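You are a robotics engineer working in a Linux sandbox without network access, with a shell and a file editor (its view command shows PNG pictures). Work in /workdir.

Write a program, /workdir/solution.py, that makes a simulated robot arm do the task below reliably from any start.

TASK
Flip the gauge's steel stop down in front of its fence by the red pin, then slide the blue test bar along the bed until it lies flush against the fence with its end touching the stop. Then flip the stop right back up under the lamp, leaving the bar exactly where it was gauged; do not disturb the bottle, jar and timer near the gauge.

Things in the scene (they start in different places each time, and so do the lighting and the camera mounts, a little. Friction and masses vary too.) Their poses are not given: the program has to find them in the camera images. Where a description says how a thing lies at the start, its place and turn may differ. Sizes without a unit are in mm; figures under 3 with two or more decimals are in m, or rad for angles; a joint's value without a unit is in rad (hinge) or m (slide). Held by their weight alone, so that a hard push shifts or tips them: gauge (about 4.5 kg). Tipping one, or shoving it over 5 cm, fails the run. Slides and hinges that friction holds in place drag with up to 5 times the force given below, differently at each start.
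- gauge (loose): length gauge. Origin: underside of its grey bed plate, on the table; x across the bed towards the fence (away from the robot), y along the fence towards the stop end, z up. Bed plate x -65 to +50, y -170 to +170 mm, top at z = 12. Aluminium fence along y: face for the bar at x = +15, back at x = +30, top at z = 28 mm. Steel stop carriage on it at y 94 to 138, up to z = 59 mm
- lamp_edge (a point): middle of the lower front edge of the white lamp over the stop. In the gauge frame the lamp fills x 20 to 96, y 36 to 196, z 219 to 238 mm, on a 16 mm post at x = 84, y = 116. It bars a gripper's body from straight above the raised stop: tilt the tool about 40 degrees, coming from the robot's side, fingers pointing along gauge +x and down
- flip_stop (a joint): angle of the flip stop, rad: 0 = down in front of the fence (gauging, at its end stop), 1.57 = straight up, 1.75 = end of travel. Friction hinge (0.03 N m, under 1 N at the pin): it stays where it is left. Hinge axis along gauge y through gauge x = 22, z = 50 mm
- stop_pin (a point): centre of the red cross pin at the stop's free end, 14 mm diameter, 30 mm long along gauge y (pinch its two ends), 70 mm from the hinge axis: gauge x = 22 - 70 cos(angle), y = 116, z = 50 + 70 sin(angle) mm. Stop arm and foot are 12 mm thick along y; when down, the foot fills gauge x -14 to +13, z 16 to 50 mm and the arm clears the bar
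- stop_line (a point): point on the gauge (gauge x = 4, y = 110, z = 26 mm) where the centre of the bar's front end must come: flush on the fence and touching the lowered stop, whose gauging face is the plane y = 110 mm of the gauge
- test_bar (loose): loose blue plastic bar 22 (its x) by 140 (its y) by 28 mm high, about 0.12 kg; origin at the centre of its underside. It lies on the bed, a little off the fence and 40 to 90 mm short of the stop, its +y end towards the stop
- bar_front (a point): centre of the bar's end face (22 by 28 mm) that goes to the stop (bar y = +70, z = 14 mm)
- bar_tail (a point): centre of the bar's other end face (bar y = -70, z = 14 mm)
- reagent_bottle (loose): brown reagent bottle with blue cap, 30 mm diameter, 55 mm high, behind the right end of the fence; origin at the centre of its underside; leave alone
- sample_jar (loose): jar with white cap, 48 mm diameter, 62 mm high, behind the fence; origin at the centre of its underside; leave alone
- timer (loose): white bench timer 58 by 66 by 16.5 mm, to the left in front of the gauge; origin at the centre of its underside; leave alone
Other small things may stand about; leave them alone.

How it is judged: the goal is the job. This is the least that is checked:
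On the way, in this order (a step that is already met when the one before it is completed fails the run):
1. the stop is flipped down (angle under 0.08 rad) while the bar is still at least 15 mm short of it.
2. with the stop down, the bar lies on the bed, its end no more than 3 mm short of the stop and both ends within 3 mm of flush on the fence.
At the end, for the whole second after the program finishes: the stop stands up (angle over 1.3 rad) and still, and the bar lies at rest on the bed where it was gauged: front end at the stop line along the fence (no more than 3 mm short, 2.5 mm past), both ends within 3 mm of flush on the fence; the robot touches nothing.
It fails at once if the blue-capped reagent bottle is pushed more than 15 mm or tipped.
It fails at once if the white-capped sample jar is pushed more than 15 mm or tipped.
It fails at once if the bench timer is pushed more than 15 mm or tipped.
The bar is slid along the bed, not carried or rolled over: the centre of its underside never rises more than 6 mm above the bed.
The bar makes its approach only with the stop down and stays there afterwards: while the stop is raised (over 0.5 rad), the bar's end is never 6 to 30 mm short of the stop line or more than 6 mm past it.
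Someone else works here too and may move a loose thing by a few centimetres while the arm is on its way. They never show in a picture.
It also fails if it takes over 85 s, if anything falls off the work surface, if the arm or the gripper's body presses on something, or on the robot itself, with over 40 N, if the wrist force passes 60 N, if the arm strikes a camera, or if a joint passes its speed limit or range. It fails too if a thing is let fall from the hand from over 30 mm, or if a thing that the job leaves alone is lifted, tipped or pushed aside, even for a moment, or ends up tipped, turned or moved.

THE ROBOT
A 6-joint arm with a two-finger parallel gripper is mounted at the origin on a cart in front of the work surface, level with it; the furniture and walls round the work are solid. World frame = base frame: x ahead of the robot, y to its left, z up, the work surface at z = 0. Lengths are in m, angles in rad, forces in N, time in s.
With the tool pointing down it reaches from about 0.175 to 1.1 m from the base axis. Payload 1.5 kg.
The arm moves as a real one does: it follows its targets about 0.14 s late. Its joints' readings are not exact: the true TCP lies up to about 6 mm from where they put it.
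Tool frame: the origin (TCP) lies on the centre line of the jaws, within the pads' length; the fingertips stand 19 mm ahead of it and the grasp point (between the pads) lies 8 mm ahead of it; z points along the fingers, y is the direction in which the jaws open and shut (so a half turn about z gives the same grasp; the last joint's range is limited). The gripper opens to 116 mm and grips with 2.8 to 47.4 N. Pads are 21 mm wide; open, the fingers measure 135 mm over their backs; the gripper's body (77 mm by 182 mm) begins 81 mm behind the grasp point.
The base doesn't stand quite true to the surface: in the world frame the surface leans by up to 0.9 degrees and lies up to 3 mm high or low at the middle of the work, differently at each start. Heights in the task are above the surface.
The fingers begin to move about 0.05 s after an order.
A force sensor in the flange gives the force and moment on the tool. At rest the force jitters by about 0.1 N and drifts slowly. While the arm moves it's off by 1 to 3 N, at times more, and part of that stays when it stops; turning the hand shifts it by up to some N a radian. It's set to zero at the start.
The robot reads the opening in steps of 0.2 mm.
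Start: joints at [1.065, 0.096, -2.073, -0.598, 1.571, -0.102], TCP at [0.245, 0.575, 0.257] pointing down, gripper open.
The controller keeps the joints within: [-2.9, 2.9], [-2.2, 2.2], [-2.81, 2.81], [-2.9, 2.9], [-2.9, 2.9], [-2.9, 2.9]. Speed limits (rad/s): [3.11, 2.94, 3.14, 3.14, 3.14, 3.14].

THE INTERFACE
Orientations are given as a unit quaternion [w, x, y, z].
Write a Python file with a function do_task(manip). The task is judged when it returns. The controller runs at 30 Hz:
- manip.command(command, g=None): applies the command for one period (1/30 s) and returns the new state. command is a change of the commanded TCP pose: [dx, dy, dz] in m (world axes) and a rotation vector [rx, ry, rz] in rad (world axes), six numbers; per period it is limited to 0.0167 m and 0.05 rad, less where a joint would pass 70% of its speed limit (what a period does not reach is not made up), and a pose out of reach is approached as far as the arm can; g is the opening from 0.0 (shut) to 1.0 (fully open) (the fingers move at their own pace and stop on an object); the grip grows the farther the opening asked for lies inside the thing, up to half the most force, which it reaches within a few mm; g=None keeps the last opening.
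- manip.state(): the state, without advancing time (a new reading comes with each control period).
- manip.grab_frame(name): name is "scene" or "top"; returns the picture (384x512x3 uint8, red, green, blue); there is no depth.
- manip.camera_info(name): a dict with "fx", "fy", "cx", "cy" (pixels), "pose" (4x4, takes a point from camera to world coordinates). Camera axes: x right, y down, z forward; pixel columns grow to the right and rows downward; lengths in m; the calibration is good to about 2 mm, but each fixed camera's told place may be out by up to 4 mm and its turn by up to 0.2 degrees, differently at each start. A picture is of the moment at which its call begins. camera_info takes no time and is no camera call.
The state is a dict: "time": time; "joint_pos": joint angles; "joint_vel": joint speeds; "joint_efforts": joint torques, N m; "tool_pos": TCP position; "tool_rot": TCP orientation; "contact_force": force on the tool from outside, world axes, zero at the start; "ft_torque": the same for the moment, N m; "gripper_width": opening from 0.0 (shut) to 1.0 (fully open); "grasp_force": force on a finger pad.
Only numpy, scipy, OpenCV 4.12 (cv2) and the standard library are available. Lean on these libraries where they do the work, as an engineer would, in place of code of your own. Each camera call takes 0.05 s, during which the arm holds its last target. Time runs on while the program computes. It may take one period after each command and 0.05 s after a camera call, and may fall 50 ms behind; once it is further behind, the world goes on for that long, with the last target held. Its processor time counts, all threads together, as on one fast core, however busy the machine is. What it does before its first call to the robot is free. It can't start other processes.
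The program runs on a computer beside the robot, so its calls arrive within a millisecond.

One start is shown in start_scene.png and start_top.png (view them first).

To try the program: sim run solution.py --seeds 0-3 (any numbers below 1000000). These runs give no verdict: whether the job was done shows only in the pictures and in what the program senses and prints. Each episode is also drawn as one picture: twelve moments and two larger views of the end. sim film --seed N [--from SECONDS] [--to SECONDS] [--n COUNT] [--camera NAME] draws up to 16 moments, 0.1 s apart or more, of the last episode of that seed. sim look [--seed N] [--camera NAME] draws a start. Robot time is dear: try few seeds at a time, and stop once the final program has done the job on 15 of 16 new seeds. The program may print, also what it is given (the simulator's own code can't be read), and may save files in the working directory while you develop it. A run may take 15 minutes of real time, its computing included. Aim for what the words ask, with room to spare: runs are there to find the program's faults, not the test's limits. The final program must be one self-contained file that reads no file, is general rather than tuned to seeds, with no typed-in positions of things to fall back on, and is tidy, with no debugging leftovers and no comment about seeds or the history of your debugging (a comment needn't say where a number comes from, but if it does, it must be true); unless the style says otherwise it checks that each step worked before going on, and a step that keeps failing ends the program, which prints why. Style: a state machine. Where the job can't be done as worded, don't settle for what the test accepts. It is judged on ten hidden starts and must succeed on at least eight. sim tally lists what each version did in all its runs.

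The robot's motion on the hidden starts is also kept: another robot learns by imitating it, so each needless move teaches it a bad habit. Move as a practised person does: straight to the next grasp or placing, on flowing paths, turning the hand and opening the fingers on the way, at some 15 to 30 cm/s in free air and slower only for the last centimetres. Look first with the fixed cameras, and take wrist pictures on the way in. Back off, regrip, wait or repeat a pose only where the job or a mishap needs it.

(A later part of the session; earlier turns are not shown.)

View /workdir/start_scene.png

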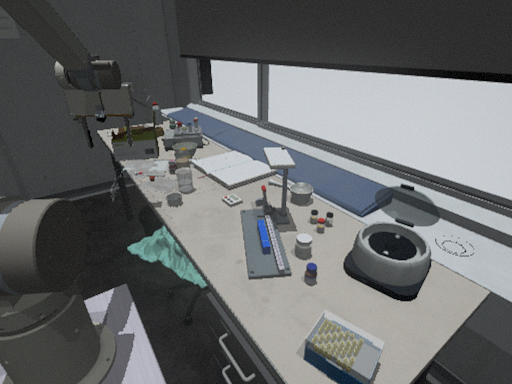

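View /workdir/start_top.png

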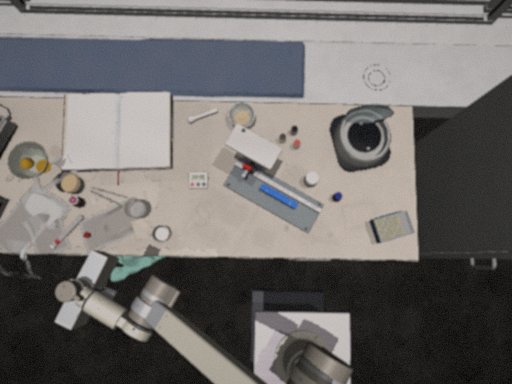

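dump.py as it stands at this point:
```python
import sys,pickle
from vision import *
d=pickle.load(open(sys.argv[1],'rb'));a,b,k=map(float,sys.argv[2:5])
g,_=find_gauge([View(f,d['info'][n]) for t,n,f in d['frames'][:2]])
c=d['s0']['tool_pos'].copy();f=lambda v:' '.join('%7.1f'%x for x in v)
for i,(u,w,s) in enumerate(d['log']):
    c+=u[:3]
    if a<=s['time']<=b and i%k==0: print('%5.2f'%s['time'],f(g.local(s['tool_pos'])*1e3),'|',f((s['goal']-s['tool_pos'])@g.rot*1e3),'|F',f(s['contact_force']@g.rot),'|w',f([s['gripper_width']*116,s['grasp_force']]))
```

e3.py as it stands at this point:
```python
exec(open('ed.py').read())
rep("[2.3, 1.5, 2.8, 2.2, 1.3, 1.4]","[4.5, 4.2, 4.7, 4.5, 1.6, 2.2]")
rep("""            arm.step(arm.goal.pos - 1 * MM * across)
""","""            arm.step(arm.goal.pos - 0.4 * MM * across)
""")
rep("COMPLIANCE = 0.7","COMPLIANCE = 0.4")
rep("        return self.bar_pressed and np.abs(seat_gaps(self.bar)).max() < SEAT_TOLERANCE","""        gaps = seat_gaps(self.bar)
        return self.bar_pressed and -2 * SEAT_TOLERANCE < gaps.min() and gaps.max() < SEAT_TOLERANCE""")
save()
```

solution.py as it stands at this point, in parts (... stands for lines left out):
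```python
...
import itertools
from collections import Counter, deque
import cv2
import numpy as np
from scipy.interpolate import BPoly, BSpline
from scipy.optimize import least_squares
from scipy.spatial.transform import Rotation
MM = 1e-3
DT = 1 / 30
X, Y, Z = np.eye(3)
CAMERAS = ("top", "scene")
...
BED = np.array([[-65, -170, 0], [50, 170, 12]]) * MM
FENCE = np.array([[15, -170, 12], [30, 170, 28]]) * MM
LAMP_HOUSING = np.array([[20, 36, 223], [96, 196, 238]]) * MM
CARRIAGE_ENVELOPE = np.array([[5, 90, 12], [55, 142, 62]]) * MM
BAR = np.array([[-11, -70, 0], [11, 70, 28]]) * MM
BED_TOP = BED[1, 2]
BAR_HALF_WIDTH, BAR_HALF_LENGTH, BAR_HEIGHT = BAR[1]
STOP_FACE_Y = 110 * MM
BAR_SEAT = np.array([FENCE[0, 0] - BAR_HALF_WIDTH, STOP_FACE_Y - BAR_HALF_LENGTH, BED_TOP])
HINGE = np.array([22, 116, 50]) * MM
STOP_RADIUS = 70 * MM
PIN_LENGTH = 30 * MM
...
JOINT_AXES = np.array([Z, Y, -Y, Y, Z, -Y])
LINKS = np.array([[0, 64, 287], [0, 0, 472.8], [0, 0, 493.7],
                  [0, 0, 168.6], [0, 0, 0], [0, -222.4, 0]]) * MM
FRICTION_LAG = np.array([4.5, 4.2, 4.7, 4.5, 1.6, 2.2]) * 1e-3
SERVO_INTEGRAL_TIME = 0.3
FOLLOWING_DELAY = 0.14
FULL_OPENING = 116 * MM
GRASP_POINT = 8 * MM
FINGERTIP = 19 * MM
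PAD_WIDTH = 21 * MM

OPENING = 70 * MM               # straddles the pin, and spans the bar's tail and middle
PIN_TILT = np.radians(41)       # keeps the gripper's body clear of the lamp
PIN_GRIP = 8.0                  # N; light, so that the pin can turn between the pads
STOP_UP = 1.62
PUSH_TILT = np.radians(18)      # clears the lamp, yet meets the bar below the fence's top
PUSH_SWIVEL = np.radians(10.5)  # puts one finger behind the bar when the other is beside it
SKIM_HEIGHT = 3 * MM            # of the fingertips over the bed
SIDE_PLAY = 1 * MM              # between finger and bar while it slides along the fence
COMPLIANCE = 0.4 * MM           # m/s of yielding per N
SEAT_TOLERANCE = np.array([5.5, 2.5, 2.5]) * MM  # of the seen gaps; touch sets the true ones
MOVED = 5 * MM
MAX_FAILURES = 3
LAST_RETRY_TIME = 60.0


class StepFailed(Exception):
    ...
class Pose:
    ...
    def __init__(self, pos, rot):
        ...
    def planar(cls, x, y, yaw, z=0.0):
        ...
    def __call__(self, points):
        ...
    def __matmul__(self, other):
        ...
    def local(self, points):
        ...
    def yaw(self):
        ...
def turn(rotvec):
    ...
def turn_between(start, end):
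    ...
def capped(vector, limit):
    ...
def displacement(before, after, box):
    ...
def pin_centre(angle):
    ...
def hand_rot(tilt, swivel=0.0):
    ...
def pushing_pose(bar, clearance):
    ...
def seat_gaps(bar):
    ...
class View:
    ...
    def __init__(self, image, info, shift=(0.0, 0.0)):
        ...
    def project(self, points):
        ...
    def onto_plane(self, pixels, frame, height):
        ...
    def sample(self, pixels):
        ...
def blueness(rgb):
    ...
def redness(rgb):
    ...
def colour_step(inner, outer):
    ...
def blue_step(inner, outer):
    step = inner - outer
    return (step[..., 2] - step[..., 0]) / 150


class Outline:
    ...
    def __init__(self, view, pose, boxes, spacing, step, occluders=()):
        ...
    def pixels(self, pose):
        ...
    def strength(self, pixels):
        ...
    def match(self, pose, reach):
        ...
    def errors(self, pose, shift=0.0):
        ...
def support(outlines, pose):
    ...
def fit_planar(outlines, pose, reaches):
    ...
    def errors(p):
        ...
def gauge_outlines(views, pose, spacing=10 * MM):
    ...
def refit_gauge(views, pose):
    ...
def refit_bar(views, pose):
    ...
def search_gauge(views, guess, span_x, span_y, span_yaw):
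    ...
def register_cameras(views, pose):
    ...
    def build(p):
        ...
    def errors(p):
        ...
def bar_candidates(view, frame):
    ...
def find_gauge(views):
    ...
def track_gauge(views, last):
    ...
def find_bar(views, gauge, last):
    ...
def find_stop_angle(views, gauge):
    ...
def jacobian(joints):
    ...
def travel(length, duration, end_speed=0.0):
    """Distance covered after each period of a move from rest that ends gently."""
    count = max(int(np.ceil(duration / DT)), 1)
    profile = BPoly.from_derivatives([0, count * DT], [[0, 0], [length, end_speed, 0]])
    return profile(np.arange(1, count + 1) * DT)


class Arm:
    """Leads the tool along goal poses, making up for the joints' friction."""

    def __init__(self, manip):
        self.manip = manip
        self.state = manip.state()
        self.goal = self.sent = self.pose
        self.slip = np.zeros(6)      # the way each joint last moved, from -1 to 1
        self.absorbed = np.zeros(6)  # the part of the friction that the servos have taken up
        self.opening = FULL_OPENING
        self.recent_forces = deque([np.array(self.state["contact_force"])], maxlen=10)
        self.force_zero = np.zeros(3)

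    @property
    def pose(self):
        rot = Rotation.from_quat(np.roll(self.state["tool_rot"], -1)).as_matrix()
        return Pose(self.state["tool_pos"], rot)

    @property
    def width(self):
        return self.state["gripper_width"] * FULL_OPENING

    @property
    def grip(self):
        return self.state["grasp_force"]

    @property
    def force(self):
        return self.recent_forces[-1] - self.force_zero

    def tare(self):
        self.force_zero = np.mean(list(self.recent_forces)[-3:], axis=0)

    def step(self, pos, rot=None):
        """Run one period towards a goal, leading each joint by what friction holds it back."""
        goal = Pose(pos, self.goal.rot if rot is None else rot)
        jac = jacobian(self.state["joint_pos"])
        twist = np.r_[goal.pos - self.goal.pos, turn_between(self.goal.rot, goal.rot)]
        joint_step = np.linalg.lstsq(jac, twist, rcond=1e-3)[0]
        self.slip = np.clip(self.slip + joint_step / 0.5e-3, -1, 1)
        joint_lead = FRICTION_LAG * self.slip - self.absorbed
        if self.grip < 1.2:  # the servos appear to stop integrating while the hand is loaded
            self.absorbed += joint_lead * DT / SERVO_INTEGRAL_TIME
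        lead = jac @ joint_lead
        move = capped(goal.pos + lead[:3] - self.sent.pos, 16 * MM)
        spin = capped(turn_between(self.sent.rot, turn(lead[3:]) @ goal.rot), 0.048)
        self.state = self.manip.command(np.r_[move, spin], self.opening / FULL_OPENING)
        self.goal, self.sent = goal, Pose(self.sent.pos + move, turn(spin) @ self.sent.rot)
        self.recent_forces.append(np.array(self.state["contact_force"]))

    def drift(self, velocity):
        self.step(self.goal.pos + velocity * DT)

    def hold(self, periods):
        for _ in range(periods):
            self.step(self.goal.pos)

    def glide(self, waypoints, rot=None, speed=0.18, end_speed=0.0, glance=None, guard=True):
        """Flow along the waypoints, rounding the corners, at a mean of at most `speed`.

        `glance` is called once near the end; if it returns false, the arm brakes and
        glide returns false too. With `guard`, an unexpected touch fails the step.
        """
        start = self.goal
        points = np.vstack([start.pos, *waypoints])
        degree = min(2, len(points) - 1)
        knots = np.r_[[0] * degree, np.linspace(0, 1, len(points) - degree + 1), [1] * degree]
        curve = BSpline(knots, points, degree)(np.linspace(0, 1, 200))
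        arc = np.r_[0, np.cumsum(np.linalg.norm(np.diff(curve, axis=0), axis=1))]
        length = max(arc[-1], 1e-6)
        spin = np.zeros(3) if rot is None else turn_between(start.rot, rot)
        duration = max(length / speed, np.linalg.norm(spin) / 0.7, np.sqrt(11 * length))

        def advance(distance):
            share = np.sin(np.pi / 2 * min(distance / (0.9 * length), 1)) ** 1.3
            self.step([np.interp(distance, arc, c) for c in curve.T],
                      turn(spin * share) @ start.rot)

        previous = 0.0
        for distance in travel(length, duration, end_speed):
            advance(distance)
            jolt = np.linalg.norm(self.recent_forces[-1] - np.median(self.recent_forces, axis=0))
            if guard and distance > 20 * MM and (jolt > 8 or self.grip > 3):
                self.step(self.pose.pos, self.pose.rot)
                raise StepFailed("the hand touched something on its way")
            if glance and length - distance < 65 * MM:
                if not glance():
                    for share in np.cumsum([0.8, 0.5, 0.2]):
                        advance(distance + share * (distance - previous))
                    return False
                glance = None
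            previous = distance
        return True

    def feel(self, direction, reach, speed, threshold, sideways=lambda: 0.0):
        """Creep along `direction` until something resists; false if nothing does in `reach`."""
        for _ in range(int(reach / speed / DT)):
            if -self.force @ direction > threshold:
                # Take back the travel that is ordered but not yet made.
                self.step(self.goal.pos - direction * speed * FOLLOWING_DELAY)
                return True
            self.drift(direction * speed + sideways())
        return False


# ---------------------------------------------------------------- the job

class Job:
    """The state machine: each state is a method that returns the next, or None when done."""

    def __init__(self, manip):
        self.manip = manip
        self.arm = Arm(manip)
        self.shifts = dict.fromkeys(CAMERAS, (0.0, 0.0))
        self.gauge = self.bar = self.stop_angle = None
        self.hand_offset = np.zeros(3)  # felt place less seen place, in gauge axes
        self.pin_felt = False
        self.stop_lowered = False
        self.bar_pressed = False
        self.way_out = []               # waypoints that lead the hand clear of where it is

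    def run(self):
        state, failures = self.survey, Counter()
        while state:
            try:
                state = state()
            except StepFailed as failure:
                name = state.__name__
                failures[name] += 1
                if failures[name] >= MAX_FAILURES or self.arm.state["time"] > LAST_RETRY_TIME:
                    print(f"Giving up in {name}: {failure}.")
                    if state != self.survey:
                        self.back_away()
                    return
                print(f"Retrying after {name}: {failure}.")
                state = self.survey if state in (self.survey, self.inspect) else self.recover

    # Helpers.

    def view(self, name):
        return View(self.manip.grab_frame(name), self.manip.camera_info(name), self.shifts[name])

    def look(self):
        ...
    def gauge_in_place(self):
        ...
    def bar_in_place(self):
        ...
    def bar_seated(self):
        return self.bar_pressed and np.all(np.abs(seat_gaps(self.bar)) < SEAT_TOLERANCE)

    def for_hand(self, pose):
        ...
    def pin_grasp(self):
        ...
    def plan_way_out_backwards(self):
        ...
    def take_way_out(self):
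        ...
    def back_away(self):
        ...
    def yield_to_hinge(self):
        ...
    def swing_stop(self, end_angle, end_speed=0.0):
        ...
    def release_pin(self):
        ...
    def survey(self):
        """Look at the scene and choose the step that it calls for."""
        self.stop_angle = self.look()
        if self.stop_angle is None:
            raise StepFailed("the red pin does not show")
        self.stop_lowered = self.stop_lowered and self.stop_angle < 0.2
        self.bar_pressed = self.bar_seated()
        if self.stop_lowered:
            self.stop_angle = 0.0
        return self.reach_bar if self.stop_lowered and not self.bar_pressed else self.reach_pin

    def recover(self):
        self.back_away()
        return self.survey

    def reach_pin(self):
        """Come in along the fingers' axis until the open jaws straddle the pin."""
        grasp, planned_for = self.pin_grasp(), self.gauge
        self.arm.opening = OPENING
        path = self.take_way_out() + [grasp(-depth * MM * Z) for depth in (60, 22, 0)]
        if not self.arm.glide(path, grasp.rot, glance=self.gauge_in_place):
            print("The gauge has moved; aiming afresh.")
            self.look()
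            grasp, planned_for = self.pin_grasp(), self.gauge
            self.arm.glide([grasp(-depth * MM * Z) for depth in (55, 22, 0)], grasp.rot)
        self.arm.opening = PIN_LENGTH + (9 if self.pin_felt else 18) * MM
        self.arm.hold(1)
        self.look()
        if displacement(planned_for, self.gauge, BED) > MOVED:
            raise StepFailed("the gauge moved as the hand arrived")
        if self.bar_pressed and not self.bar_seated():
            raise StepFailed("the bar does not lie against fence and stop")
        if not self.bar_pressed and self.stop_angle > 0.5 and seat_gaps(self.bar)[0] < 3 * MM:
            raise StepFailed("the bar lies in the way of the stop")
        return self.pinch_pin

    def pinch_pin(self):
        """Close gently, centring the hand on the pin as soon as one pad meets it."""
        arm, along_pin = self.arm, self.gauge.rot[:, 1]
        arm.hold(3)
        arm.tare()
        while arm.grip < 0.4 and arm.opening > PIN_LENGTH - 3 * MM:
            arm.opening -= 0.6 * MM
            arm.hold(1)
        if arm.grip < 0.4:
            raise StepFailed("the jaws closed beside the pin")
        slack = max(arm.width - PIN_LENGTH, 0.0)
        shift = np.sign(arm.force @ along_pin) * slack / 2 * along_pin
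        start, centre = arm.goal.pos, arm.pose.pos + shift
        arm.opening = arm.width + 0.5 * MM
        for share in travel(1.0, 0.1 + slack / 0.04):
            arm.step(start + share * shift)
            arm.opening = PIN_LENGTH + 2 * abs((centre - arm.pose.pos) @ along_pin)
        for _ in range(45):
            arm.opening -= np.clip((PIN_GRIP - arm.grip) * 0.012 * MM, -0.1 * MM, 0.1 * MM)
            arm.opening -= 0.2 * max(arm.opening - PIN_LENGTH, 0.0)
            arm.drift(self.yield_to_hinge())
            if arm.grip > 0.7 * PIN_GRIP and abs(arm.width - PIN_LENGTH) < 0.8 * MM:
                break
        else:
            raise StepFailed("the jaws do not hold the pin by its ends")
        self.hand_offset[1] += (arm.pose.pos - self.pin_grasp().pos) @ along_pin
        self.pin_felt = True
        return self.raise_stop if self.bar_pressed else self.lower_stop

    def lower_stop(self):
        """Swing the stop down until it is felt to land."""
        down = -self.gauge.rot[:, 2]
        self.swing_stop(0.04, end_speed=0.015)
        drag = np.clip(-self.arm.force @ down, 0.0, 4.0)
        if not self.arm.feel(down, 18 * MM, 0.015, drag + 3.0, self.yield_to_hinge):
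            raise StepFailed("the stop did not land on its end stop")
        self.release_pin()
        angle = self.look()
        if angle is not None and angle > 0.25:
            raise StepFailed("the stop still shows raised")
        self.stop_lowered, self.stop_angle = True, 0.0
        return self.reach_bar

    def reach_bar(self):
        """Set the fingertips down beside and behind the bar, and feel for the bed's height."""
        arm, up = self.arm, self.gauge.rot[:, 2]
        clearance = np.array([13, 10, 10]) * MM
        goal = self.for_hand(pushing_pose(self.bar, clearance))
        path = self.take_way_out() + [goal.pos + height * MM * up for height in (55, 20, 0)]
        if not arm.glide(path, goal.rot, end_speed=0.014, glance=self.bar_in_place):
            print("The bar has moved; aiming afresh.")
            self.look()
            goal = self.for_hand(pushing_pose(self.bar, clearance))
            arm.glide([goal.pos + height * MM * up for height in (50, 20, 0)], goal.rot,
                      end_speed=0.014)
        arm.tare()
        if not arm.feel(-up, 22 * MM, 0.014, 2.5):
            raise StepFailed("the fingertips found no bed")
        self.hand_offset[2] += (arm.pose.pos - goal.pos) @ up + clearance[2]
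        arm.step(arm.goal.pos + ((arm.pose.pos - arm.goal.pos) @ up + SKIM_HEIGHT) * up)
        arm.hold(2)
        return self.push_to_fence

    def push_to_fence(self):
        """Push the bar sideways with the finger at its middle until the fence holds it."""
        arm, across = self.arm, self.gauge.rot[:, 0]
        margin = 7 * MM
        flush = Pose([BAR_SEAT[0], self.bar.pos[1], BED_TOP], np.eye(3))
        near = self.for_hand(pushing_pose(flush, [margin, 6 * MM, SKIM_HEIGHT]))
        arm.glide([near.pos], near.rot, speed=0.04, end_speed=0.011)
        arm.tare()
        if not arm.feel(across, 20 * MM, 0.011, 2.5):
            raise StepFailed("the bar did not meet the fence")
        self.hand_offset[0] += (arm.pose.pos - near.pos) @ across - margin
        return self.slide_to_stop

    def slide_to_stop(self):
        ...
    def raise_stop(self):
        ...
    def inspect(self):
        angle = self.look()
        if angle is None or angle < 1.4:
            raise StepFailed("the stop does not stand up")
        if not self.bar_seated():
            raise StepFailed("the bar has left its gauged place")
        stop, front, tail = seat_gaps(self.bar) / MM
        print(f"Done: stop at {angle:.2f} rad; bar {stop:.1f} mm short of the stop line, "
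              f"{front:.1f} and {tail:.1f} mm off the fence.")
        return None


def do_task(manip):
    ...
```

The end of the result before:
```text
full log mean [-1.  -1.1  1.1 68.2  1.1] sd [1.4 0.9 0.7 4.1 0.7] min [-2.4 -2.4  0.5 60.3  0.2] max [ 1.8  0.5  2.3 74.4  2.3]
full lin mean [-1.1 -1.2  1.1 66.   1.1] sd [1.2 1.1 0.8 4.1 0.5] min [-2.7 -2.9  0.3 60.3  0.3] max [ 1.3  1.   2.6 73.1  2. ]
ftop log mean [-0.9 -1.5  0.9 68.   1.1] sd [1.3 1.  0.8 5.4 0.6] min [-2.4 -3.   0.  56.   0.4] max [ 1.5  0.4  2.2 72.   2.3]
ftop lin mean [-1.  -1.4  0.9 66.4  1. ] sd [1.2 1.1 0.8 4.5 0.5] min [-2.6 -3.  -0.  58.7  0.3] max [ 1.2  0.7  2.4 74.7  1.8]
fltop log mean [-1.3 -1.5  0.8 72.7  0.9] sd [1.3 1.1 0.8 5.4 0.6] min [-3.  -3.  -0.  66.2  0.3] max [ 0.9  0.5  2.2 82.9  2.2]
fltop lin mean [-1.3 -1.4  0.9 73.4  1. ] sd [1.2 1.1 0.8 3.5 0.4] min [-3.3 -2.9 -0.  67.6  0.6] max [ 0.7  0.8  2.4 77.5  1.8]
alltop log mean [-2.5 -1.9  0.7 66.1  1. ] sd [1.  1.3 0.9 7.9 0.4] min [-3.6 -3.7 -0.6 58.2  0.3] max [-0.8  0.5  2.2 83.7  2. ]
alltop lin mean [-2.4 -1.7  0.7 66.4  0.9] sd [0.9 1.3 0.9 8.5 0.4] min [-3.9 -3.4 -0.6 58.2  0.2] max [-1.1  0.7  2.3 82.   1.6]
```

```bash
cd /workdir; cat > df.py <<'E'
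import pickle,glob,sys
from solution import *
T=[]
for fn in sys.argv[1:]:
    F=[f for t,n,f in pickle.load(open(fn,'rb'))['frames'] if n=='top']
    a,b=[cv2.cvtColor(f,cv2.COLOR_RGB2GRAY)[70:280,110:420] for f in(F[0],F[-1])]
    T.append(cv2.resize(np.dstack([a,b,b]),None,fx=1.6,fy=1.6))
while len(T)%4:T.append(T[0]*0)
cv2.imwrite('df.png',np.vstack([np.hstack(T[i:i+4]) for i in range(0,len(T),4)]))
E
python3 df.py data/r_*.pkl; sim tally
```

View /workdir/df.png

```text
version 1, cap.py: 8 runs, on seeds 0-7; peak wrist force 0 N, highest fall 0 mm, largest shift of a thing to be left alone 0 mm
version 2, dev.py: 1 runs, on seeds 0; peak wrist force 24 N, highest fall 0 mm, largest shift of a thing to be left alone 40 mm
version 3, dev.py: 1 runs, on seeds 0; peak wrist force 40 N, highest fall 0 mm, largest shift of a thing to be left alone 0 mm
version 4, dev.py: 1 runs, on seeds 0; peak wrist force 23 N, highest fall 7 mm, largest shift of a thing to be left alone 0 mm
version 5, dev.py: 1 runs, on seeds 0; peak wrist force 14 N, highest fall 0 mm, largest shift of a thing to be left alone 0 mm
version 6, dev.py: 2 runs, on seeds 0-1; peak wrist force 15 N, highest fall 0 mm, largest shift of a thing to be left alone 0 mm
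version 7, dev.py: 2 runs, on seeds 1-2; peak wrist force 13 N, highest fall 0 mm, largest shift of a thing to be left alone 0 mm
version 8, dev.py: 6 runs, on seeds 3-8; peak wrist force 16 N, highest fall 0 mm, largest shift of a thing to be left alone 0 mm
The program as it stands hasn't run.
```

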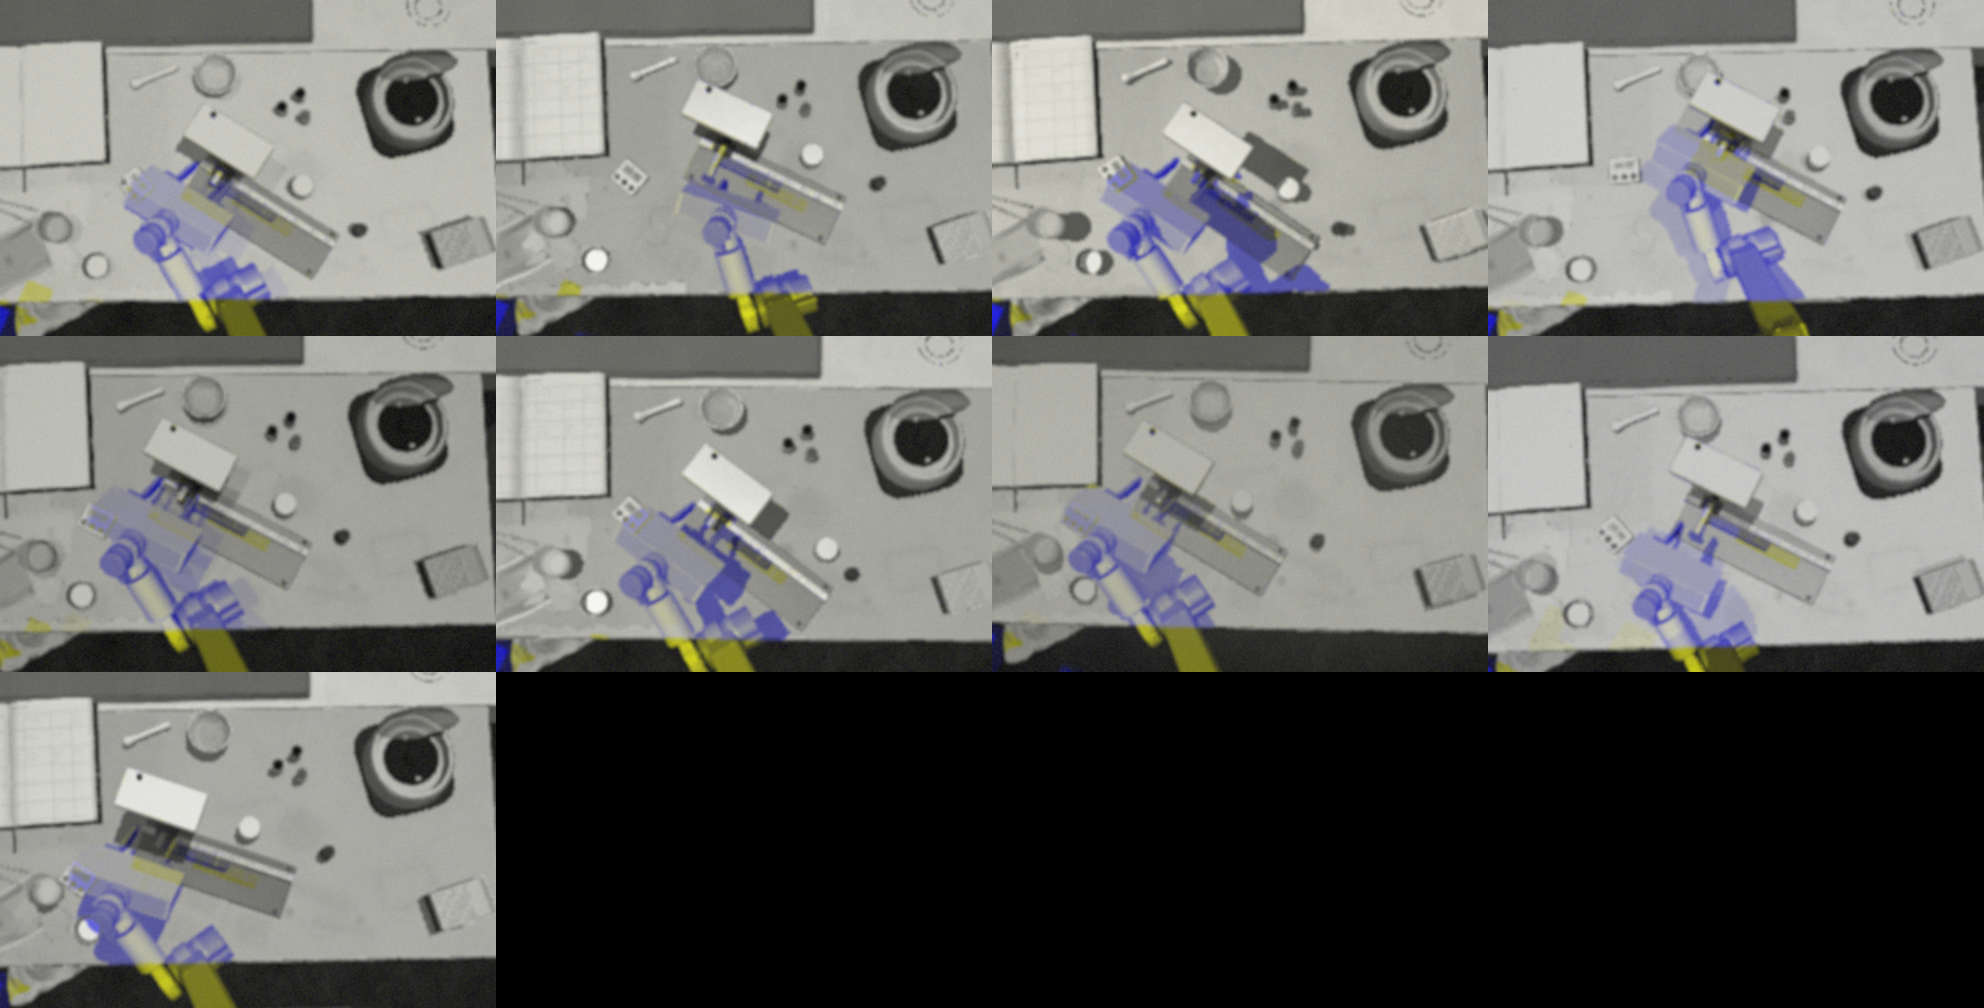

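```bash
cd /workdir; cat > e6.py <<'E'
exec(open('ed.py').read())
between("SEAT_TOLERANCE = ","MOVED = ","SEEN_GAP_LIMIT = np.array([5, 4, 4]) * MM  # the cameras' cross-check; touch sets the true gaps\n")
rep("        return self.bar_pressed and np.all(np.abs(seat_gaps(self.bar)) < SEAT_TOLERANCE)","""        gaps = seat_gaps(self.bar)
        return self.bar_pressed and np.all((-1.5 * SEEN_GAP_LIMIT < gaps) & (gaps < SEEN_GAP_LIMIT))

    def note_contact(self, axis, error):
        \"\"\"Learn from a contact that came `error` from where it was expected on a gauge axis.\"\"\"
        if abs(self.hand_offset[axis] + error - USUAL_HAND_OFFSET[axis]) > 11 * MM:
            raise StepFailed("the fingers met something where nothing should be")
        self.hand_offset[axis] += error""")
rep("""    step = inner - outer
    return (step[..., 2] - step[..., 0]) / 150
""","    return np.clip(blueness(inner), 0.05, 0.4) - np.clip(blueness(outer), 0.05, 0.4)\n")
rep("PAD_WIDTH = 21 * MM\n","PAD_WIDTH = 21 * MM\n# Where the fingers feel a thing less where the cameras see it, in gauge axes; refined by touch.\nUSUAL_HAND_OFFSET = np.array([4.5, 0.5, 3]) * MM\n")
rep("np.zeros(3)  # felt place less seen place, in gauge axes","USUAL_HAND_OFFSET.copy()")
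rep("self.hand_offset[1] += (arm.pose.pos - self.pin_grasp().pos) @ along_pin","self.note_contact(1, (arm.pose.pos - self.pin_grasp().pos) @ along_pin)")
rep("self.hand_offset[2] += (arm.pose.pos - goal.pos) @ up + clearance[2]","self.note_contact(2, (arm.pose.pos - goal.pos) @ up + clearance[2])")
rep("self.hand_offset[0] += (arm.pose.pos - near.pos) @ across - margin","self.note_contact(0, (arm.pose.pos - near.pos) @ across - margin)")
rep("margin = 7 * MM","margin = 6 * MM")
rep("[13, 10, 10]","[13, 10, 7]")
rep("(9 if self.pin_felt else 18)","(9 if self.pin_felt else 16)")
rep("arm.opening -= 0.6 * MM","arm.opening -= 0.7 * MM")
rep("""        arm.tare()
        if not arm.feel(-up""","""        if self.bar.pos[0] < BED[0, 0] + 36 * MM:
            return self.push_to_fence  # the fingertips overhang the bed's edge
        arm.tare()
        if not arm.feel(-up""")
rep("for distance in travel(length, duration, end_speed):","for period, distance in enumerate(travel(length, duration, end_speed)):")
rep("guard and distance > 20 * MM and","guard and period > self.recent_forces.maxlen and")
between("        self.stop_lowered = self.stop_lowered and","    def recover",'''        self.stop_lowered = self.stop_lowered and self.stop_angle < SEEN_DOWN
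        if self.stop_lowered:
            self.stop_angle, self.bar_pressed = 0.0, self.bar_seated()
            return self.reach_pin if self.bar_pressed else self.reach_bar
        return self.inspect if self.bar_pressed and self.stop_angle > SEEN_UP else self.reach_pin

''')
rep("angle > 0.25:","angle > SEEN_DOWN:");rep("angle < 1.4:","angle < SEEN_UP:")
rep("MOVED = 5","SEEN_DOWN, SEEN_UP = 0.25, 1.4\nMOVED = 5")
between("                name = state.__name__","    # Helpers.",'''                name, hand_clear = state.__name__, state in (self.survey, self.inspect)
                failures[name] += 1
                if failures[name] >= MAX_FAILURES or self.arm.state["time"] > LAST_RETRY_TIME:
                    print(f"Giving up in {name}: {failure}.")
                    if not hand_clear:
                        self.back_away()
                    return
                print(f"Retrying after {name}: {failure}.")
                state = self.survey if hand_clear else self.recover

''')
rep('''f"Done: stop at {angle:.2f} rad; bar {stop:.1f} mm short of the stop line, "
              f"{front:.1f} and {tail:.1f} mm off the fence.")''','''f"Done. As the cameras see it: stop at {angle:.2f} rad; bar {stop:.1f} mm short "
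              f"of the stop line, {front:.1f} and {tail:.1f} mm off the fence.")''')
save()
E
python3 e6.py
cat > inject.py <<'E'
_sv,_ls=Job.survey,Job.lower_stop
def survey(s):
    first=s.gauge is None;r=_sv(s)
    s.k=1 if int(s.manip.camera_info('top')['pose'][0][3]*1e5)%2 else -1
    if first: s.gauge=s.gauge@Pose.planar(.02*s.k,.025,.08*s.k)
    return r
def lower_stop(s):
    r=_ls(s);s.bar=s.bar@Pose.planar(-.01,.025*s.k,.1);return r
Job.survey,Job.lower_stop=survey,lower_stop
E
cat solution.py tracer.py inject.py harness.py > dev.py; sim run dev.py --seeds 3-4; cat solution.py tracer.py harness.py > dev.py; sim run dev.py --seeds 8-11
```

```text
seed 3: ran (21.66 s, 0.41 s of it while the program computed)
  peaks (forces smoothed over 0.04 s; joint_speed as a share of its limit): {'wrist_N': 11.65, 'joint_speed': 0.28}
  printed:
       look 0.0 [562.8, 111.4, -0.6] -26.45 gaps [67.7 10.5 14.8] ang 1.41
    The gauge has moved; aiming afresh.
       look 2.4 [563.1, 111.1, -0.6] -26.72 gaps [67.8 11.1 14.9] ang 1.39
       look 3.8 [562.7, 110.7, -0.6] -26.59 gaps [66.4 10.8 14.8] ang 1.41
    reach_pin 0.2-3.9  [4.5 0.5 3. ]
    pinch_pin 3.9-5.2 F 5.3 [4.5 3.1 3. ]
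       look 7.4 [561.6, 110.1, -0.6] -26.2 gaps [67.1 10.3 14.8] ang 0.17
    lower_stop 5.2-7.5 F 12.2 [4.5 3.1 3. ]
    The bar has moved; aiming afresh.
       look 8.6 [561.9, 109.9, -0.6] -26.05 gaps [67.   9.7 15.8] ang -0.05
    reach_bar 7.5-10.7  [4.5 3.1 0.1]
    push_to_fence 10.7-12.0 F 5.7 [5.  3.1 0.1]
    slide_to_stop 12.0-14.5 F 6.1 [5.  3.1 0.1]
       look 16.2 [561.6, 109.7, -0.6] -26.22 gaps [-2.  -1.4  0.4] ang 0.12
    reach_pin 14.5-16.3  [5.  3.1 0.1]
    pinch_pin 16.3-17.3 F 5.7 [5.  5.5 0.1]
    raise_stop 17.3-20.3 F 8.7 [5.  5.5 0.1]
       look 20.3 [562.2, 109.7, -0.6] -26.6 gaps [-2.   0.3  1. ] ang 1.62
    Done. As the cameras see it: stop at 1.62 rad; bar -2.0 mm short of the stop line, 0.3 and 1.0 mm off the fence.
    /workdir/data/r_0.34096.pkl
seed 4: ran (21.25 s, 0.4 s of it while the program computed)
  peaks (forces smoothed over 0.04 s; joint_speed as a share of its limit): {'wrist_N': 14.47, 'joint_speed': 0.32}
  printed:
       look 0.0 [544.0, 109.7, 0.5] -27.8 gaps [72.9  4.7  5.4] ang 1.56
    The gauge has moved; aiming afresh.
       look 2.3 [544.1, 109.8, 0.5] -27.8 gaps [73.   4.8  5.3] ang 1.56
       look 3.7 [544.4, 109.6, 0.5] -27.93 gaps [72.8  5.4  5.4] ang 1.57
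    reach_pin 0.2-3.8  [4.5 0.5 3. ]
    pinch_pin 3.8-5.2 F 6.3 [ 4.5 -0.1  3. ]
       look 7.4 [544.2, 109.5, 0.5] -27.95 gaps [72.7  5.2  5.2] ang 0.07
    lower_stop 5.2-7.5 F 12.1 [ 4.5 -0.1  3. ]
    The bar has moved; aiming afresh.
       look 8.8 [544.5, 109.8, 0.5] -27.71 gaps [73.8  4.6  6.1] ang -0.2
    reach_bar 7.5-10.4  [ 4.5 -0.1  5.5]
    push_to_fence 10.4-11.8 F 4.3 [ 8.  -0.1  5.5]
    slide_to_stop 11.8-14.3 F 5.4 [ 8.  -0.1  5.5]
       look 15.9 [544.6, 109.2, 0.5] -28.08 gaps [ 1.  -0.9  0.6] ang 0.08
    reach_pin 14.3-16.0  [ 8.  -0.1  5.5]
    pinch_pin 16.0-16.9 F 3.3 [8.  0.8 5.5]
    raise_stop 16.9-19.9 F 8.6 [8.  0.8 5.5]
       look 19.9 [544.9, 109.2, 0.5] -28.17 gaps [0.8 0.2 0.9] ang 1.59
    Done. As the cameras see it: stop at 1.59 rad; bar 0.8 mm short of the stop line, 0.2 and 0.9 mm off the fence.
    /workdir/data/r_0.37724.pkl
seed 3 drawn, picture: /workdir/pics/film_24_3.png
seed 4 drawn, picture: /workdir/pics/film_24_4.png
2 run
seed 8: ran (19.79 s, 0.14 s of it while the program computed)
  peaks (forces smoothed over 0.04 s; joint_speed as a share of its limit): {'wrist_N': 14.47, 'joint_speed': 0.28}
  printed:
       look 0.0 [585.8, 76.3, 0.1] -30.0 gaps [57.9  8.7  9.9] ang 1.45
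       look 3.7 [586.4, 76.3, 0.1] -30.23 gaps [56.6  9.7  9.9] ang 1.44
    reach_pin 0.2-3.8  [4.5 0.5 3. ]
    pinch_pin 3.8-5.0 F 2.4 [4.5 0.7 3. ]
       look 6.8 [585.6, 76.4, 0.1] -29.87 gaps [57.8  9.2  9.9] ang 0.16
    lower_stop 5.0-6.9 F 12.4 [4.5 0.7 3. ]
    reach_bar 6.9-9.5  [4.5 0.7 2.5]
    push_to_fence 9.5-10.7 F 6.5 [4.2 0.7 2.5]
    slide_to_stop 10.7-12.8 F 5.7 [4.2 0.7 2.5]
       look 14.5 [585.6, 76.4, 0.1] -29.85 gaps [-0.3 -2.2  0.6] ang 0.12
    reach_pin 12.8-14.6  [4.2 0.7 2.5]
    pinch_pin 14.6-15.5 F 2.4 [4.2 1.2 2.5]
    raise_stop 15.5-18.4 F 9.2 [4.2 1.2 2.5]
       look 18.4 [585.4, 76.5, 0.1] -29.63 gaps [ 0.  -3.3  0.9] ang 1.64
    Done. As the cameras see it: stop at 1.64 rad; bar 0.0 mm short of the stop line, -3.3 and 0.9 mm off the fence.
    /workdir/data/r_0.34486.pkl
seed 9: ran (19.71 s, 0.06 s of it while the program computed)
  peaks (forces smoothed over 0.04 s; joint_speed as a share of its limit): {'wrist_N': 13.12, 'joint_speed': 0.31}
  printed:
       look 0.0 [470.7, 85.9, 0.3] -22.96 gaps [42.6  9.8  5.4] ang 1.51
       look 3.1 [471.0, 86.4, 0.3] -23.08 gaps [42.5 10.3  5.3] ang 1.52
    reach_pin 0.2-3.2  [4.5 0.5 3. ]
    pinch_pin 3.2-4.7 F 8.1 [ 4.5 -1.8  3. ]
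       look 7.1 [470.9, 86.1, 0.3] -23.03 gaps [42.7 10.1  5.3] ang 0.14
    lower_stop 4.7-7.2 F 14.9 [ 4.5 -1.8  3. ]
    reach_bar 7.2-9.8  [ 4.5 -1.8  2.8]
    push_to_fence 9.8-10.9 F 6.4 [ 5.2 -1.8  2.8]
    slide_to_stop 10.9-12.7 F 6.4 [ 5.2 -1.8  2.8]
       look 14.4 [470.9, 86.0, 0.3] -23.03 gaps [-0.3 -0.2  1.2] ang 0.13
    reach_pin 12.7-14.5  [ 5.2 -1.8  2.8]
    pinch_pin 14.5-15.4 F 1.8 [ 5.2 -1.1  2.8]
    raise_stop 15.4-18.3 F 9.6 [ 5.2 -1.1  2.8]
       look 18.3 [471.0, 86.1, 0.3] -23.06 gaps [-0.3  0.1  1.1] ang 1.6
    Done. As the cameras see it: stop at 1.60 rad; bar -0.3 mm short of the stop line, 0.1 and 1.1 mm off the fence.
    /workdir/data/r_0.34945.pkl
seed 10: ran (19.33 s, 0.05 s of it while the program computed)
  peaks (forces smoothed over 0.04 s; joint_speed as a share of its limit): {'wrist_N': 14.15, 'joint_speed': 0.36}
  printed:
       look 0.0 [525.3, 212.3, 0.8] -32.26 gaps [55.9 10.2 10.6] ang 1.45
       look 2.9 [525.5, 212.4, 0.8] -32.31 gaps [55.8 10.4 10.6] ang 1.45
    reach_pin 0.1-3.0  [4.5 0.5 3. ]
    pinch_pin 3.0-4.4 F 11.6 [ 4.5 -2.4  3. ]
       look 6.4 [525.3, 212.0, 0.8] -32.33 gaps [55.6 10.4 10.6] ang 0.12
    lower_stop 4.4-6.5 F 15.9 [ 4.5 -2.4  3. ]
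    reach_bar 6.5-9.0  [ 4.5 -2.4  4.3]
    push_to_fence 9.0-10.2 F 5.9 [ 4.2 -2.4  4.3]
    slide_to_stop 10.2-12.3 F 6.6 [ 4.2 -2.4  4.3]
       look 14.0 [525.1, 211.8, 0.8] -32.3 gaps [-1.5 -0.3  1.3] ang 0.11
    reach_pin 12.3-14.1  [ 4.2 -2.4  4.3]
    pinch_pin 14.1-15.0 F 3.9 [ 4.2 -1.4  4.3]
    raise_stop 15.0-17.9 F 10.0 [ 4.2 -1.4  4.3]
       look 17.9 [525.1, 212.0, 0.8] -32.2 gaps [-1.8  0.8  1.4] ang 1.6
    Done. As the cameras see it: stop at 1.60 rad; bar -1.8 mm short of the stop line, 0.8 and 1.4 mm off the fence.
    /workdir/data/r_0.36582.pkl
seed 11: ran (24.82 s, 0.43 s of it while the program computed)
  peaks (forces smoothed over 0.04 s; joint_speed as a share of its limit): {'wrist_N': 14.63, 'joint_speed': 0.33}
  printed:
       look 0.0 [505.2, 130.5, -0.7] -36.44 gaps [40.3  9.7 16. ] ang 1.69
    The gauge has moved; aiming afresh.
       look 2.3 [505.5, 130.5, -0.7] -36.47 gaps [40.3 10.  16.2] ang 1.68
       look 3.2 [504.4, 129.1, -0.7] -36.44 gaps [39.4  9.5 16.1] ang 1.68
    reach_pin 0.2-3.3  [4.5 0.5 3. ]
    pinch_pin 3.3-4.4 F 5.4 [ 4.5 11.1  3. ]
       look 6.9 [505.2, 130.2, -0.7] -36.56 gaps [40.3 10.4 16.1] ang 0.15
    lower_stop 4.4-7.3 F 13.8 [ 4.5 11.1  3. ]
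    reach_bar 7.3-10.1  [ 4.5 11.1  0.1]
    push_to_fence 10.1-11.8 F 5.1 [ 8.1 11.1  0.1]
    slide_to_stop 11.8-13.5 F 7.7 [ 8.1 11.1  0.1]
       look 15.2 [504.5, 129.5, -0.7] -36.48 gaps [-3.8  0.2  1.8] ang 0.14
    reach_pin 13.5-15.3  [ 8.1 11.1  0.1]
    pinch_pin 15.3-16.4 F 8.8 [ 8.1 11.1  0.1]
    Retrying after pinch_pin: the fingers met something where nothing should be.
    recover 16.4-17.3 F 2.1 [ 8.1 11.1  0.1]
       look 17.3 [504.7, 130.0, -0.7] -36.39 gaps [-3.1 -0.1  1.7] ang 0.04
       look 18.3 [504.8, 129.7, -0.7] -36.43 gaps [-3.3  0.3  2. ] ang 0.12
    reach_pin 17.4-18.4  [ 8.1 11.1  0.1]
    pinch_pin 18.4-19.4 F 5.8 [ 8.1 11.1  0.1]
    Retrying after pinch_pin: the fingers met something where nothing should be.
    recover 19.4-20.3 F 4.7 [ 8.1 11.1  0.1]
       look 20.3 [505.1, 130.3, -0.7] -36.4 gaps [-2.5  0.1  1.7] ang 0.04
       look 21.3 [504.6, 129.5, -0.7] -36.46 gaps [-3.4  0.3  1.9] ang 0.12
    reach_pin 20.4-21.4  [ 8.1 11.1  0.1]
    pinch_pin 21.4-22.5 F 11.6 [ 8.1 11.1  0.1]
    Giving up in pinch_pin: the fingers met something where nothing should be.
    /workdir/data/r_0.33193.pkl
seed 8 drawn, picture: /workdir/pics/film_28_8.png
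seed 9 drawn, picture: /workdir/pics/film_28_9.png
seed 10 drawn, picture: /workdir/pics/film_28_10.png
seed 11 drawn, picture: /workdir/pics/film_28_11.png
4 run
```

```bash
cd /workdir; cat > ov3.py <<'E'
import pickle,sys
from solution import *
T=[]
for fn in sys.argv[1:]:
    d=pickle.load(open(fn,'rb'));F=d['frames']
    vs=[View(f,d['info'][n]) for t,n,f in F[:2]];g=find_gauge(vs);col=[]
    print([v.shift for v in vs],np.degrees(g.rot[:2,2]),[refit_gauge([v],g)[1] for v in vs],[round(refit_gauge([View(f,d['info'][n],vs[0].shift)],g)[1],2) for t,n,f in F if n=='top'])
    for k,v in enumerate(vs):
        c=v.project(g([0,0.02,.09])).astype(int)-70
        im=cv2.resize(F[k][2][c[1]:c[1]+140,c[0]:c[0]+140],None,fx=7,fy=7,interpolation=cv2.INTER_CUBIC)
        for p in [*gauge_outlines([v],g)[0].pixels(g),*v.project(g(pin_centre(find_stop_angle(vs,g))+np.outer([-.015,.015],Y)))]: cv2.circle(im,tuple(np.round((p-c+.5)*7-.5).astype(int).tolist()),2,(0,255,0),-1)
        col.append(im)
    T.append(np.hstack(col))
cv2.imwrite('ov.png',np.vstack(T)[...,::-1])
E
python3 ov3.py data/r_0.33193.pkl; python3 dump.py data/r_0.33193.pkl 3.1 4.5 3
```

View /workdir/ov.png

```text
[array([-0.22899291, -0.08850203]), array([0.16853382, 0.6285623 ])] [-0.06493524  0.13681679] [np.float64(0.55), np.float64(0.6842105263157895)] [np.float64(0.55), np.float64(0.48), np.float64(0.48), np.float64(0.42), np.float64(0.57), np.float64(0.57), np.float64(0.55), np.float64(0.57), np.float64(0.55), np.float64(0.5), np.float64(0.65), np.float64(0.52), np.float64(0.55), np.float64(0.6)]
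 3.17    28.4   118.2   130.1 |     1.5    -0.1    -1.6 |F    -4.2     0.6    -1.8 |w    69.9     0.0
 3.37    29.7   118.7   129.6 |     0.2    -0.6    -1.1 |F    -4.3     1.0    -1.6 |w    60.0     0.0
 3.47    29.7   118.7   129.7 |     0.2    -0.6    -1.2 |F    -4.4     0.9    -1.8 |w    48.7     0.0
 3.57    29.6   119.2   129.7 |     0.3    -0.9    -1.3 |F    -3.2     5.9    -3.5 |w    45.1     2.5
 3.67    29.7   119.4   130.0 |     0.1     1.0    -1.5 |F    -4.5     1.0    -1.6 |w    45.3     0.0
 3.77    29.5   120.3   129.4 |     0.4     2.9    -0.9 |F    -4.2     0.9    -1.9 |w    44.8     0.0
 3.87    29.2   122.7   128.8 |     0.7     2.5    -0.4 |F    -4.2     1.0    -2.2 |w    43.3     0.0
 3.97    29.2   125.2   129.0 |     0.7     0.8    -0.5 |F    -4.2     1.2    -1.6 |w    39.2     0.0
 4.07    29.2   126.6   129.1 |     0.7    -0.5    -0.7 |F    -4.2     0.6    -1.6 |w    34.0     0.0
 4.17    29.2   126.8   129.1 |     0.7    -0.7    -0.6 |F    -4.4     0.7    -1.6 |w    31.1     0.0
 4.27    29.1   126.9   129.1 |     0.8    -0.8    -0.6 |F    -3.9     1.9    -1.7 |w    30.3     0.6
 4.37    29.1   126.9   129.1 |     0.8    -0.7    -0.6 |F    -3.5     3.8    -2.1 |w    29.9     5.6
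 4.47    29.1   126.9   129.1 |    -0.7    -0.6    -0.5 |F    -3.4     3.7    -2.1 |w    29.9     9.5
```

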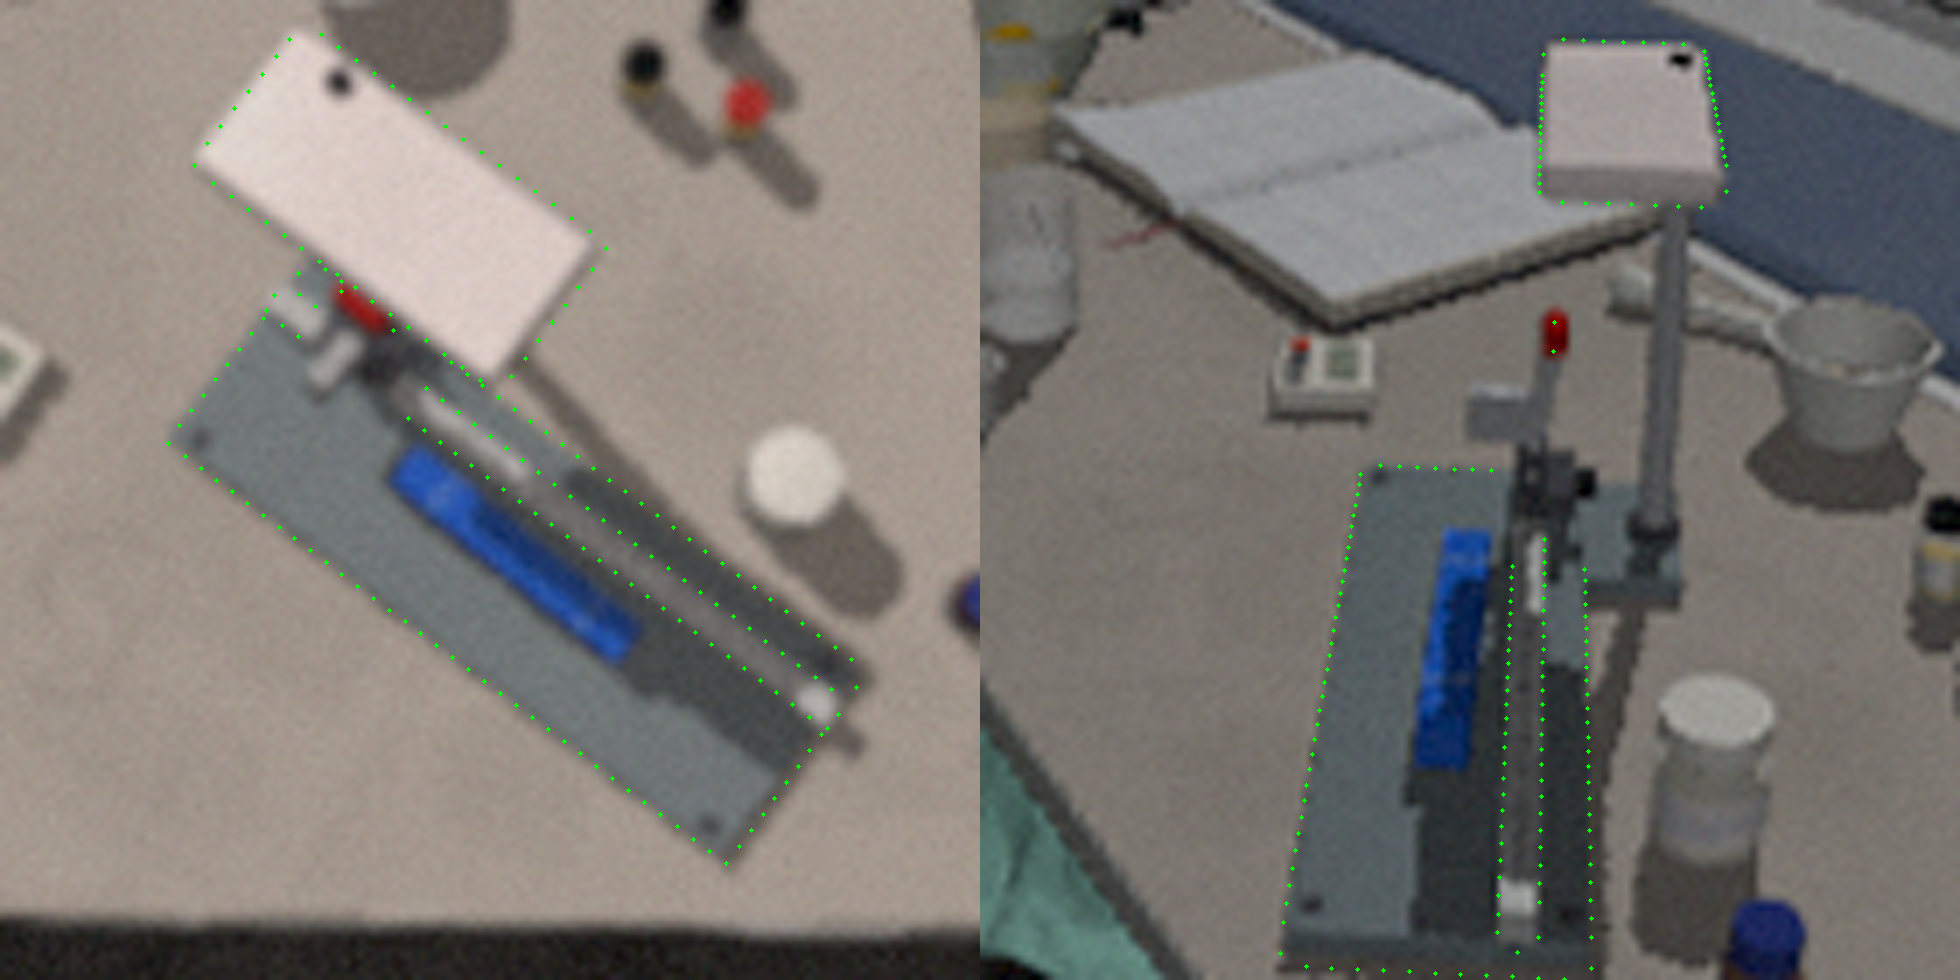

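```bash
cd /workdir; cat > tv5.py <<'E'
import solution as S,pickle,glob
from solution import *
np.set_printoptions(linewidth=220,suppress=True,precision=2)
def top(b): b=b.copy();b[0,2]=b[1,2]-1e-3;return b
D=[pickle.load(open(fn,'rb')) for fn in sorted(glob.glob('data/r_*.pkl'))]
for name,boxes in dict(full=(BED,FENCE,LAMP_HOUSING),ltop=(BED,FENCE,top(LAMP_HOUSING)),fltop=(BED,top(FENCE),top(LAMP_HOUSING))).items():
    S.gauge_outlines=lambda views,pose,spacing=.01:[Outline(v,pose,boxes,spacing,colour_step,(FENCE,LAMP_HOUSING,CARRIAGE_ENVELOPE)) for v in views]
    A=[];W=[];W2=[];B=[];BW=[]
    for d in D:
        F=d['frames'];vs=[View(f,d['info'][n]) for t,n,f in F[:2]];g=find_gauge(vs)
        V=[View(f,d['info'][n],vs[CAMERAS.index(n)].shift) for t,n,f in F];P=[i for i in range(len(F)) if F[i][1]=='scene']
        G=[i for i in range(len(F)-1) if F[i][1]==F[i+1][1]=='top'];r=[refit_gauge([V[i]],g) for i in (G[0],G[2])]
        A.append([refit_gauge(vs,g)[1],min(refit_gauge(V[i-1:i+1],g)[1] for i in P),min(x[1] for x in r),max(displacement(g,x[0],BED)*1e3 for x in r)])
        b=g@find_bar(vs,g,None);p,s=refit_bar([V[G[1]]],b);B.append([s,displacement(p,b,BAR)*1e3])
        for a in np.arange(8)*np.pi/4:
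          for m in(.015,.03):
            o=Pose.planar(m*np.cos(a),m*np.sin(a),0);h=g@o;p,s=refit_gauge([V[G[0]]],h)
            if displacement(p,h,BED)<MOVED:W.append(s)
            p,s=refit_gauge(V[3:5],h)
            if displacement(p,g,BED)>MOVED:W2.append(s)
    print(name,'\n',np.array(A).T,'\nwrong glance',np.sort(W)[-6:],'wrong track',np.sort(W2)[-8:])
print(np.array(B).T)
E
python3 tv5.py
```

```text
full 
 [[0.62 0.81 0.73 0.83 0.71 0.77 0.78 0.86 0.79 0.83 0.73 0.79]
 [0.47 0.65 0.65 0.71 0.65 0.64 0.62 0.78 0.67 0.69 0.58 0.65]
 [0.47 0.75 0.75 0.8  0.75 0.7  0.7  0.8  0.7  0.68 0.6  0.78]
 [0.85 0.84 3.14 2.01 1.34 1.4  1.51 1.06 3.24 0.58 1.82 0.6 ]] 
wrong glance [0.43 0.43 0.43 0.44 0.45 0.49] wrong track [0.43 0.44 0.45 0.46 0.46 0.47 0.47 0.5 ]
ltop 
 [[0.59 0.76 0.77 0.84 0.79 0.83 0.76 0.88 0.82 0.82 0.8  0.88]
 [0.49 0.61 0.68 0.78 0.72 0.74 0.62 0.81 0.73 0.66 0.62 0.76]
 [0.47 0.76 0.71 0.79 0.79 0.71 0.55 0.82 0.8  0.84 0.66 0.92]
 [0.3  0.51 2.88 1.44 1.85 0.56 2.2  0.98 2.93 0.79 1.85 0.34]] 
wrong glance [0.43 0.43 0.43 0.43 0.44 0.45] wrong track [0.45 0.45 0.48 0.48 0.48 0.48 0.5  0.5 ]
fltop 
 [[0.59 0.79 0.8  0.86 0.88 0.83 0.73 0.86 0.83 0.83 0.8  0.89]
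 [0.48 0.62 0.73 0.78 0.76 0.73 0.66 0.8  0.7  0.7  0.62 0.76]
 [0.47 0.81 0.69 0.83 0.83 0.69 0.64 0.8  0.82 0.86 0.64 0.92]
 [0.78 0.49 2.66 1.3  1.68 0.56 2.05 0.62 2.84 0.8  2.12 0.6 ]] 
wrong glance [0.43 0.43 0.46 0.47 0.48 0.49] wrong track [0.44 0.45 0.45 0.46 0.46 0.46 0.49 0.5 ]
[[1.   1.   0.94 1.   0.78 1.   1.   1.   1.   1.   0.83 1.  ]
 [0.34 1.39 1.71 1.42 1.95 0.24 0.96 1.7  2.01 0.89 1.65 0.79]]
```

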